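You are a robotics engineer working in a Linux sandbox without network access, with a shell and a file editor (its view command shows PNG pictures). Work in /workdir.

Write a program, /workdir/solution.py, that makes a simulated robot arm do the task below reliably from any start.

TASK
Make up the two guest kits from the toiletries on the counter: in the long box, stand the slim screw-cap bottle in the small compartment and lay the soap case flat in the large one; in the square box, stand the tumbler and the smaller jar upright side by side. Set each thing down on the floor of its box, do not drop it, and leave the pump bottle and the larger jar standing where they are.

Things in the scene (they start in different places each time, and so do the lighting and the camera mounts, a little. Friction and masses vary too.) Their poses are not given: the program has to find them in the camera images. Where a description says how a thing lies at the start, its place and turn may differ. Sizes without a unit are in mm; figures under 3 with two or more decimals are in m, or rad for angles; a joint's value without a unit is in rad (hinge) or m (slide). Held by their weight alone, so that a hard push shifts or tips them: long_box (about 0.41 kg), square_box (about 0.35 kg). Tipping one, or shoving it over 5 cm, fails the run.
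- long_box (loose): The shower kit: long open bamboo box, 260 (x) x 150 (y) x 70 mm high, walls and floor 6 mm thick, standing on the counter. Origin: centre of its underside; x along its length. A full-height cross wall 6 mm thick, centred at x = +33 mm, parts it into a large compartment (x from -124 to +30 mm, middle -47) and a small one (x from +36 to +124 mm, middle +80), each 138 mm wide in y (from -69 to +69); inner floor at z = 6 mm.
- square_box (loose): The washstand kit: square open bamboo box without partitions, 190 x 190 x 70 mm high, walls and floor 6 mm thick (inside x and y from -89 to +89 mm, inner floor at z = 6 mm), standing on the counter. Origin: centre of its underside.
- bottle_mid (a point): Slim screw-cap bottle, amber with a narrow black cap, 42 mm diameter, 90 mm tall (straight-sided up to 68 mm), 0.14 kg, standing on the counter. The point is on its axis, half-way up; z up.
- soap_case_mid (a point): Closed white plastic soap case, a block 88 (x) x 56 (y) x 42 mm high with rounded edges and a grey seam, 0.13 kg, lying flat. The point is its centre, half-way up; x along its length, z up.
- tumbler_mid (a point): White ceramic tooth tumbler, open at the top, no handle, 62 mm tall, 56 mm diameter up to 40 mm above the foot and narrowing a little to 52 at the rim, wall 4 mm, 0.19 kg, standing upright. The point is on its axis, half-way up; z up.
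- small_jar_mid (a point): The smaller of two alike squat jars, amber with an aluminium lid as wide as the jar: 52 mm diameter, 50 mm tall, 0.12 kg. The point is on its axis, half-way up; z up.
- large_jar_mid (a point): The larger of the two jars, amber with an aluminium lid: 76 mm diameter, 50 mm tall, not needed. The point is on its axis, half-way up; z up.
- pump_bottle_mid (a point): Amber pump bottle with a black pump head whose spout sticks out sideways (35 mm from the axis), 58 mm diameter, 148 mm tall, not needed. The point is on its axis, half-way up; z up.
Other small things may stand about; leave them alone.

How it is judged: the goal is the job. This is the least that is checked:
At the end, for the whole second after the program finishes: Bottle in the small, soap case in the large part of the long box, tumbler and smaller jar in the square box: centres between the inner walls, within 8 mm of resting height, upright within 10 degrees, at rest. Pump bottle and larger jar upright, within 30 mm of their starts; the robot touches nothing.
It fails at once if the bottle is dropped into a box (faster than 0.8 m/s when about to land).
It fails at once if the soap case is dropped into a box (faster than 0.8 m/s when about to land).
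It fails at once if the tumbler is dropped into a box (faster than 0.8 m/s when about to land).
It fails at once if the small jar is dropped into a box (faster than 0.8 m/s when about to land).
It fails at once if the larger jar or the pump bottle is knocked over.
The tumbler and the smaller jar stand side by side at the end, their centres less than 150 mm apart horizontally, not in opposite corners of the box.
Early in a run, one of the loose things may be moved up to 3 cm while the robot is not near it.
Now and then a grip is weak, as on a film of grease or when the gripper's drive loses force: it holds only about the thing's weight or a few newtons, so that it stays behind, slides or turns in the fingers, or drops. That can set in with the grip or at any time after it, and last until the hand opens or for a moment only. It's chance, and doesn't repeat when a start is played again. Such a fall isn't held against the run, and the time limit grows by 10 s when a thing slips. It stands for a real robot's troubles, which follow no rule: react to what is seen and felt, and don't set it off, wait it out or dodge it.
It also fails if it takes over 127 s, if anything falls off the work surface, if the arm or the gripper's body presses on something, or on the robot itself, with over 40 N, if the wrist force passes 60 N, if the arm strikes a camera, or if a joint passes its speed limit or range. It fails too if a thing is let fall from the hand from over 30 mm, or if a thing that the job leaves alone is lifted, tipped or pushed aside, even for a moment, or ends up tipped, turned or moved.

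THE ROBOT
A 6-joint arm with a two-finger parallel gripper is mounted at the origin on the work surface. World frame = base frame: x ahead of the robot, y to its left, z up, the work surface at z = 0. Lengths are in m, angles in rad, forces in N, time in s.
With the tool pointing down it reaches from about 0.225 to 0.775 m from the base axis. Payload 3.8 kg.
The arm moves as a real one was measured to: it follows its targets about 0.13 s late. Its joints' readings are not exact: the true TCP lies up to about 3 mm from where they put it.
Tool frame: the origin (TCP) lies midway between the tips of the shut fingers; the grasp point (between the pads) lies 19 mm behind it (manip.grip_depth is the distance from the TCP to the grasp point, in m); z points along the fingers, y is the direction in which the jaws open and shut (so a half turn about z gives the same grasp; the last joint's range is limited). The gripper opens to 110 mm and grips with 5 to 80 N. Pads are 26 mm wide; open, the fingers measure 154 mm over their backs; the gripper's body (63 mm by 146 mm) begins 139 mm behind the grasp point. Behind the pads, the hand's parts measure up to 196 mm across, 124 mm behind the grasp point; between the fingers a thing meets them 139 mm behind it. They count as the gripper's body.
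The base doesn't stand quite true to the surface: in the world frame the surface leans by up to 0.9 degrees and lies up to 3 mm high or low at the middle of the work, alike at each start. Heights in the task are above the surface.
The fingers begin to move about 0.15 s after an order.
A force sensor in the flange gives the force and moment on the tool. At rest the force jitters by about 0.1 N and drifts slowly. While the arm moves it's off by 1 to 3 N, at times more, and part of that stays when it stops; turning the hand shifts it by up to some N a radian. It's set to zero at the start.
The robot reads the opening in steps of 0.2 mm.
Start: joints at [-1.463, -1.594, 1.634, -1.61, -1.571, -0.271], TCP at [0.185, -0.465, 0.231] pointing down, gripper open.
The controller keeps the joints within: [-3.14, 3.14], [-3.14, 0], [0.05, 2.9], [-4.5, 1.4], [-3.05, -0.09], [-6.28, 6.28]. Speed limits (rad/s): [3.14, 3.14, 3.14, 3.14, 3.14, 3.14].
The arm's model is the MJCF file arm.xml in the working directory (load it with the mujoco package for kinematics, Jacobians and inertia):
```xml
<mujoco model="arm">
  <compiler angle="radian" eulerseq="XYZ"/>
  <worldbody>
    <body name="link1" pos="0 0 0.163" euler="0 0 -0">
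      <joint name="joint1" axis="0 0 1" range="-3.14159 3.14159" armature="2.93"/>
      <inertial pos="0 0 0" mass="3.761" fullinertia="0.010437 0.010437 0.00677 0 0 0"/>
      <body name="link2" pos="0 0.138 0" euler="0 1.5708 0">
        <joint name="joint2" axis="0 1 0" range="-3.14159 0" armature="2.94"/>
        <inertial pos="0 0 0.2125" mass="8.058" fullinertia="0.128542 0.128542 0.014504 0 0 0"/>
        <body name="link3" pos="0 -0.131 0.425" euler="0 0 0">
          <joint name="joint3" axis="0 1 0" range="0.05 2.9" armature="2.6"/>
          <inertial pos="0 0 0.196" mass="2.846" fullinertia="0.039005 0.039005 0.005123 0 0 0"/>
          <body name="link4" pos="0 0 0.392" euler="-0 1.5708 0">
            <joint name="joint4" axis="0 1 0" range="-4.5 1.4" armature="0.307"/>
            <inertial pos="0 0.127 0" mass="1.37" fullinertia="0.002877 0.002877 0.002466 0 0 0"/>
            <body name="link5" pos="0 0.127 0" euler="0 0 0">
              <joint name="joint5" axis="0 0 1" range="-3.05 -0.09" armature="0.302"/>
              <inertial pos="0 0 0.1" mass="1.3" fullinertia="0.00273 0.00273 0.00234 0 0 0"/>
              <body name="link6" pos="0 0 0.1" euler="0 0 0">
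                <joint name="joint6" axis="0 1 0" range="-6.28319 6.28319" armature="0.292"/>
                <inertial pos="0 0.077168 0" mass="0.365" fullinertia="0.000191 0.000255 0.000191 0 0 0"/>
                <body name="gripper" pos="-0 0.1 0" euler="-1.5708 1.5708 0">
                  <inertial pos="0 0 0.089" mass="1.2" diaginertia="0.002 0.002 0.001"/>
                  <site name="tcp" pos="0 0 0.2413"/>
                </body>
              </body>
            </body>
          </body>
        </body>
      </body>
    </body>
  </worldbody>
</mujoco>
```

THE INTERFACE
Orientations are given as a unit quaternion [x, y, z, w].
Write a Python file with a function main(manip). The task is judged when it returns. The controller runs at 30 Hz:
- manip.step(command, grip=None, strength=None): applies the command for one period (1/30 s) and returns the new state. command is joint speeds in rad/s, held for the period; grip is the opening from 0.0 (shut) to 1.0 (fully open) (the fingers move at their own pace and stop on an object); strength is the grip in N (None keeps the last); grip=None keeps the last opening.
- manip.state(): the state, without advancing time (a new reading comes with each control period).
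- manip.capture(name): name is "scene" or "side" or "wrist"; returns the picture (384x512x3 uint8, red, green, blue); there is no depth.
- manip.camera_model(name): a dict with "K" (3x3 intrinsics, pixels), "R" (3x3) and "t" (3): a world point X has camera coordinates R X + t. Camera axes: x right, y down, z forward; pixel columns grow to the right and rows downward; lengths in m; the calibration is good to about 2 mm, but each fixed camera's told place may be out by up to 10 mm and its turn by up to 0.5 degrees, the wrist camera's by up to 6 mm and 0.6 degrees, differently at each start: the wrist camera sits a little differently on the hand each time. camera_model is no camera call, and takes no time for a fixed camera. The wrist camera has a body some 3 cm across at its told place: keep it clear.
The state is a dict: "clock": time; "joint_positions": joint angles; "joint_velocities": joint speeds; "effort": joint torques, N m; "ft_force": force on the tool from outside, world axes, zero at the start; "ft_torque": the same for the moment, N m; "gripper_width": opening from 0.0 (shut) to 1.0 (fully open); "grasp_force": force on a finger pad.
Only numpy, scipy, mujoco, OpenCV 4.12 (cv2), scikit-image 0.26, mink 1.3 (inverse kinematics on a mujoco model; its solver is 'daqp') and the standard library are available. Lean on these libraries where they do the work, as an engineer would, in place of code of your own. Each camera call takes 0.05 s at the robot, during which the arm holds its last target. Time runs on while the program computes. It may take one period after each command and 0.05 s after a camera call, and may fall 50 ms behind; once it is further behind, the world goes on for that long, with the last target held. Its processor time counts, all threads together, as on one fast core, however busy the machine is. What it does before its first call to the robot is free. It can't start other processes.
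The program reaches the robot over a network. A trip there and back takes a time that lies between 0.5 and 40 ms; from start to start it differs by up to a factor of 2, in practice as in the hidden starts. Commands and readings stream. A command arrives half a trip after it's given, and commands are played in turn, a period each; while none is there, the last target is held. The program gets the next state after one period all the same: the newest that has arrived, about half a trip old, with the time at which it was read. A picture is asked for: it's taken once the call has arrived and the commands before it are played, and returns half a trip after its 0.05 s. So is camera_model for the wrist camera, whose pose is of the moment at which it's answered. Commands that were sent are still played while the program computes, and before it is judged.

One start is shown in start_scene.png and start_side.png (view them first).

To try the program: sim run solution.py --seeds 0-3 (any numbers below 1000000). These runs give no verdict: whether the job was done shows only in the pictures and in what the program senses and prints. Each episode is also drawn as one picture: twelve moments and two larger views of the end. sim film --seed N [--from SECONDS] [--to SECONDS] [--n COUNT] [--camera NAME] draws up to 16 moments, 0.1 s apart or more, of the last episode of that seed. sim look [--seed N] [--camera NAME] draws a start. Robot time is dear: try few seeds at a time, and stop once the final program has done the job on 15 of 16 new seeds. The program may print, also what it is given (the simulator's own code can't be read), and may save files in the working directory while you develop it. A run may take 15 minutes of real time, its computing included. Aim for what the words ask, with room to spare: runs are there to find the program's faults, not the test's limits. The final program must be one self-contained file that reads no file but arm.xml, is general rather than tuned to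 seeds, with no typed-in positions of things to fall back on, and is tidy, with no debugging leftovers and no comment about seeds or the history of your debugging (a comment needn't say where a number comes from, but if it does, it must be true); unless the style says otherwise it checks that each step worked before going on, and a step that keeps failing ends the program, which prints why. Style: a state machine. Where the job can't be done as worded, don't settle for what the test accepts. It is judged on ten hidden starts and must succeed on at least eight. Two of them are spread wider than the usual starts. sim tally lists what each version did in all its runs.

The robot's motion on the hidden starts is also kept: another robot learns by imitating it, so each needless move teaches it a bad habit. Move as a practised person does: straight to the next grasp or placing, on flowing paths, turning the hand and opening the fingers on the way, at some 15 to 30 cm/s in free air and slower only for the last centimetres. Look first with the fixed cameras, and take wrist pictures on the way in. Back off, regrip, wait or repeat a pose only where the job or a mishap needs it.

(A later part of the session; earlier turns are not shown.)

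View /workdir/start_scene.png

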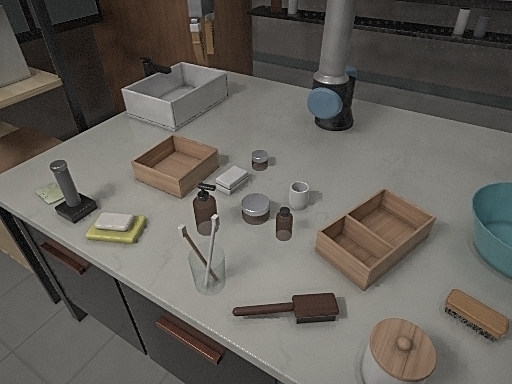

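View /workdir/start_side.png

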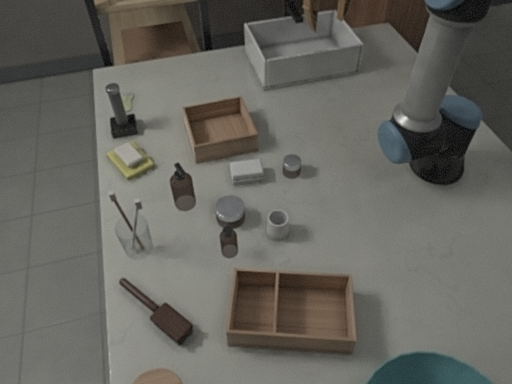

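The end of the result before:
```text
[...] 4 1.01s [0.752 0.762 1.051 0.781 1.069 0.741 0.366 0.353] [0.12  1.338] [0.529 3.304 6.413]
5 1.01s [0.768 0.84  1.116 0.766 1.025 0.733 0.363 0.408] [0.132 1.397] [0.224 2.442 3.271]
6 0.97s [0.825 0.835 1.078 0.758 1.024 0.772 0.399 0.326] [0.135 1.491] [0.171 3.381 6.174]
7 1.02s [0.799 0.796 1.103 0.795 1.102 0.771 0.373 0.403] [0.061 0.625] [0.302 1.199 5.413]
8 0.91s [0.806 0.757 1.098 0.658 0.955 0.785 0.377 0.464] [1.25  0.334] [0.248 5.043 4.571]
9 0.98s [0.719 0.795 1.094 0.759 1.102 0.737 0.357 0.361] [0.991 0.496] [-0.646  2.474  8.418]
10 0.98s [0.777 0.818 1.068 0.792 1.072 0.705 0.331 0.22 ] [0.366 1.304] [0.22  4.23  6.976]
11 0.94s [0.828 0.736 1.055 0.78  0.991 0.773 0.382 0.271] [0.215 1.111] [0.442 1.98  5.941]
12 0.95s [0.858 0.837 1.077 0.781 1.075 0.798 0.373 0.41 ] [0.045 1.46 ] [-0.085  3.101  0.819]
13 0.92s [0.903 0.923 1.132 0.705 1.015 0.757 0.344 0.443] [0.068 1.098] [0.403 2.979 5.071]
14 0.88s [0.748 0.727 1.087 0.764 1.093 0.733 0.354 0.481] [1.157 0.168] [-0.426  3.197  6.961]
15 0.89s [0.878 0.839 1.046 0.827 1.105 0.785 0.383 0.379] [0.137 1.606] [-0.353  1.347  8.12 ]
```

View /tmp/o0.png

View /tmp/o1.png

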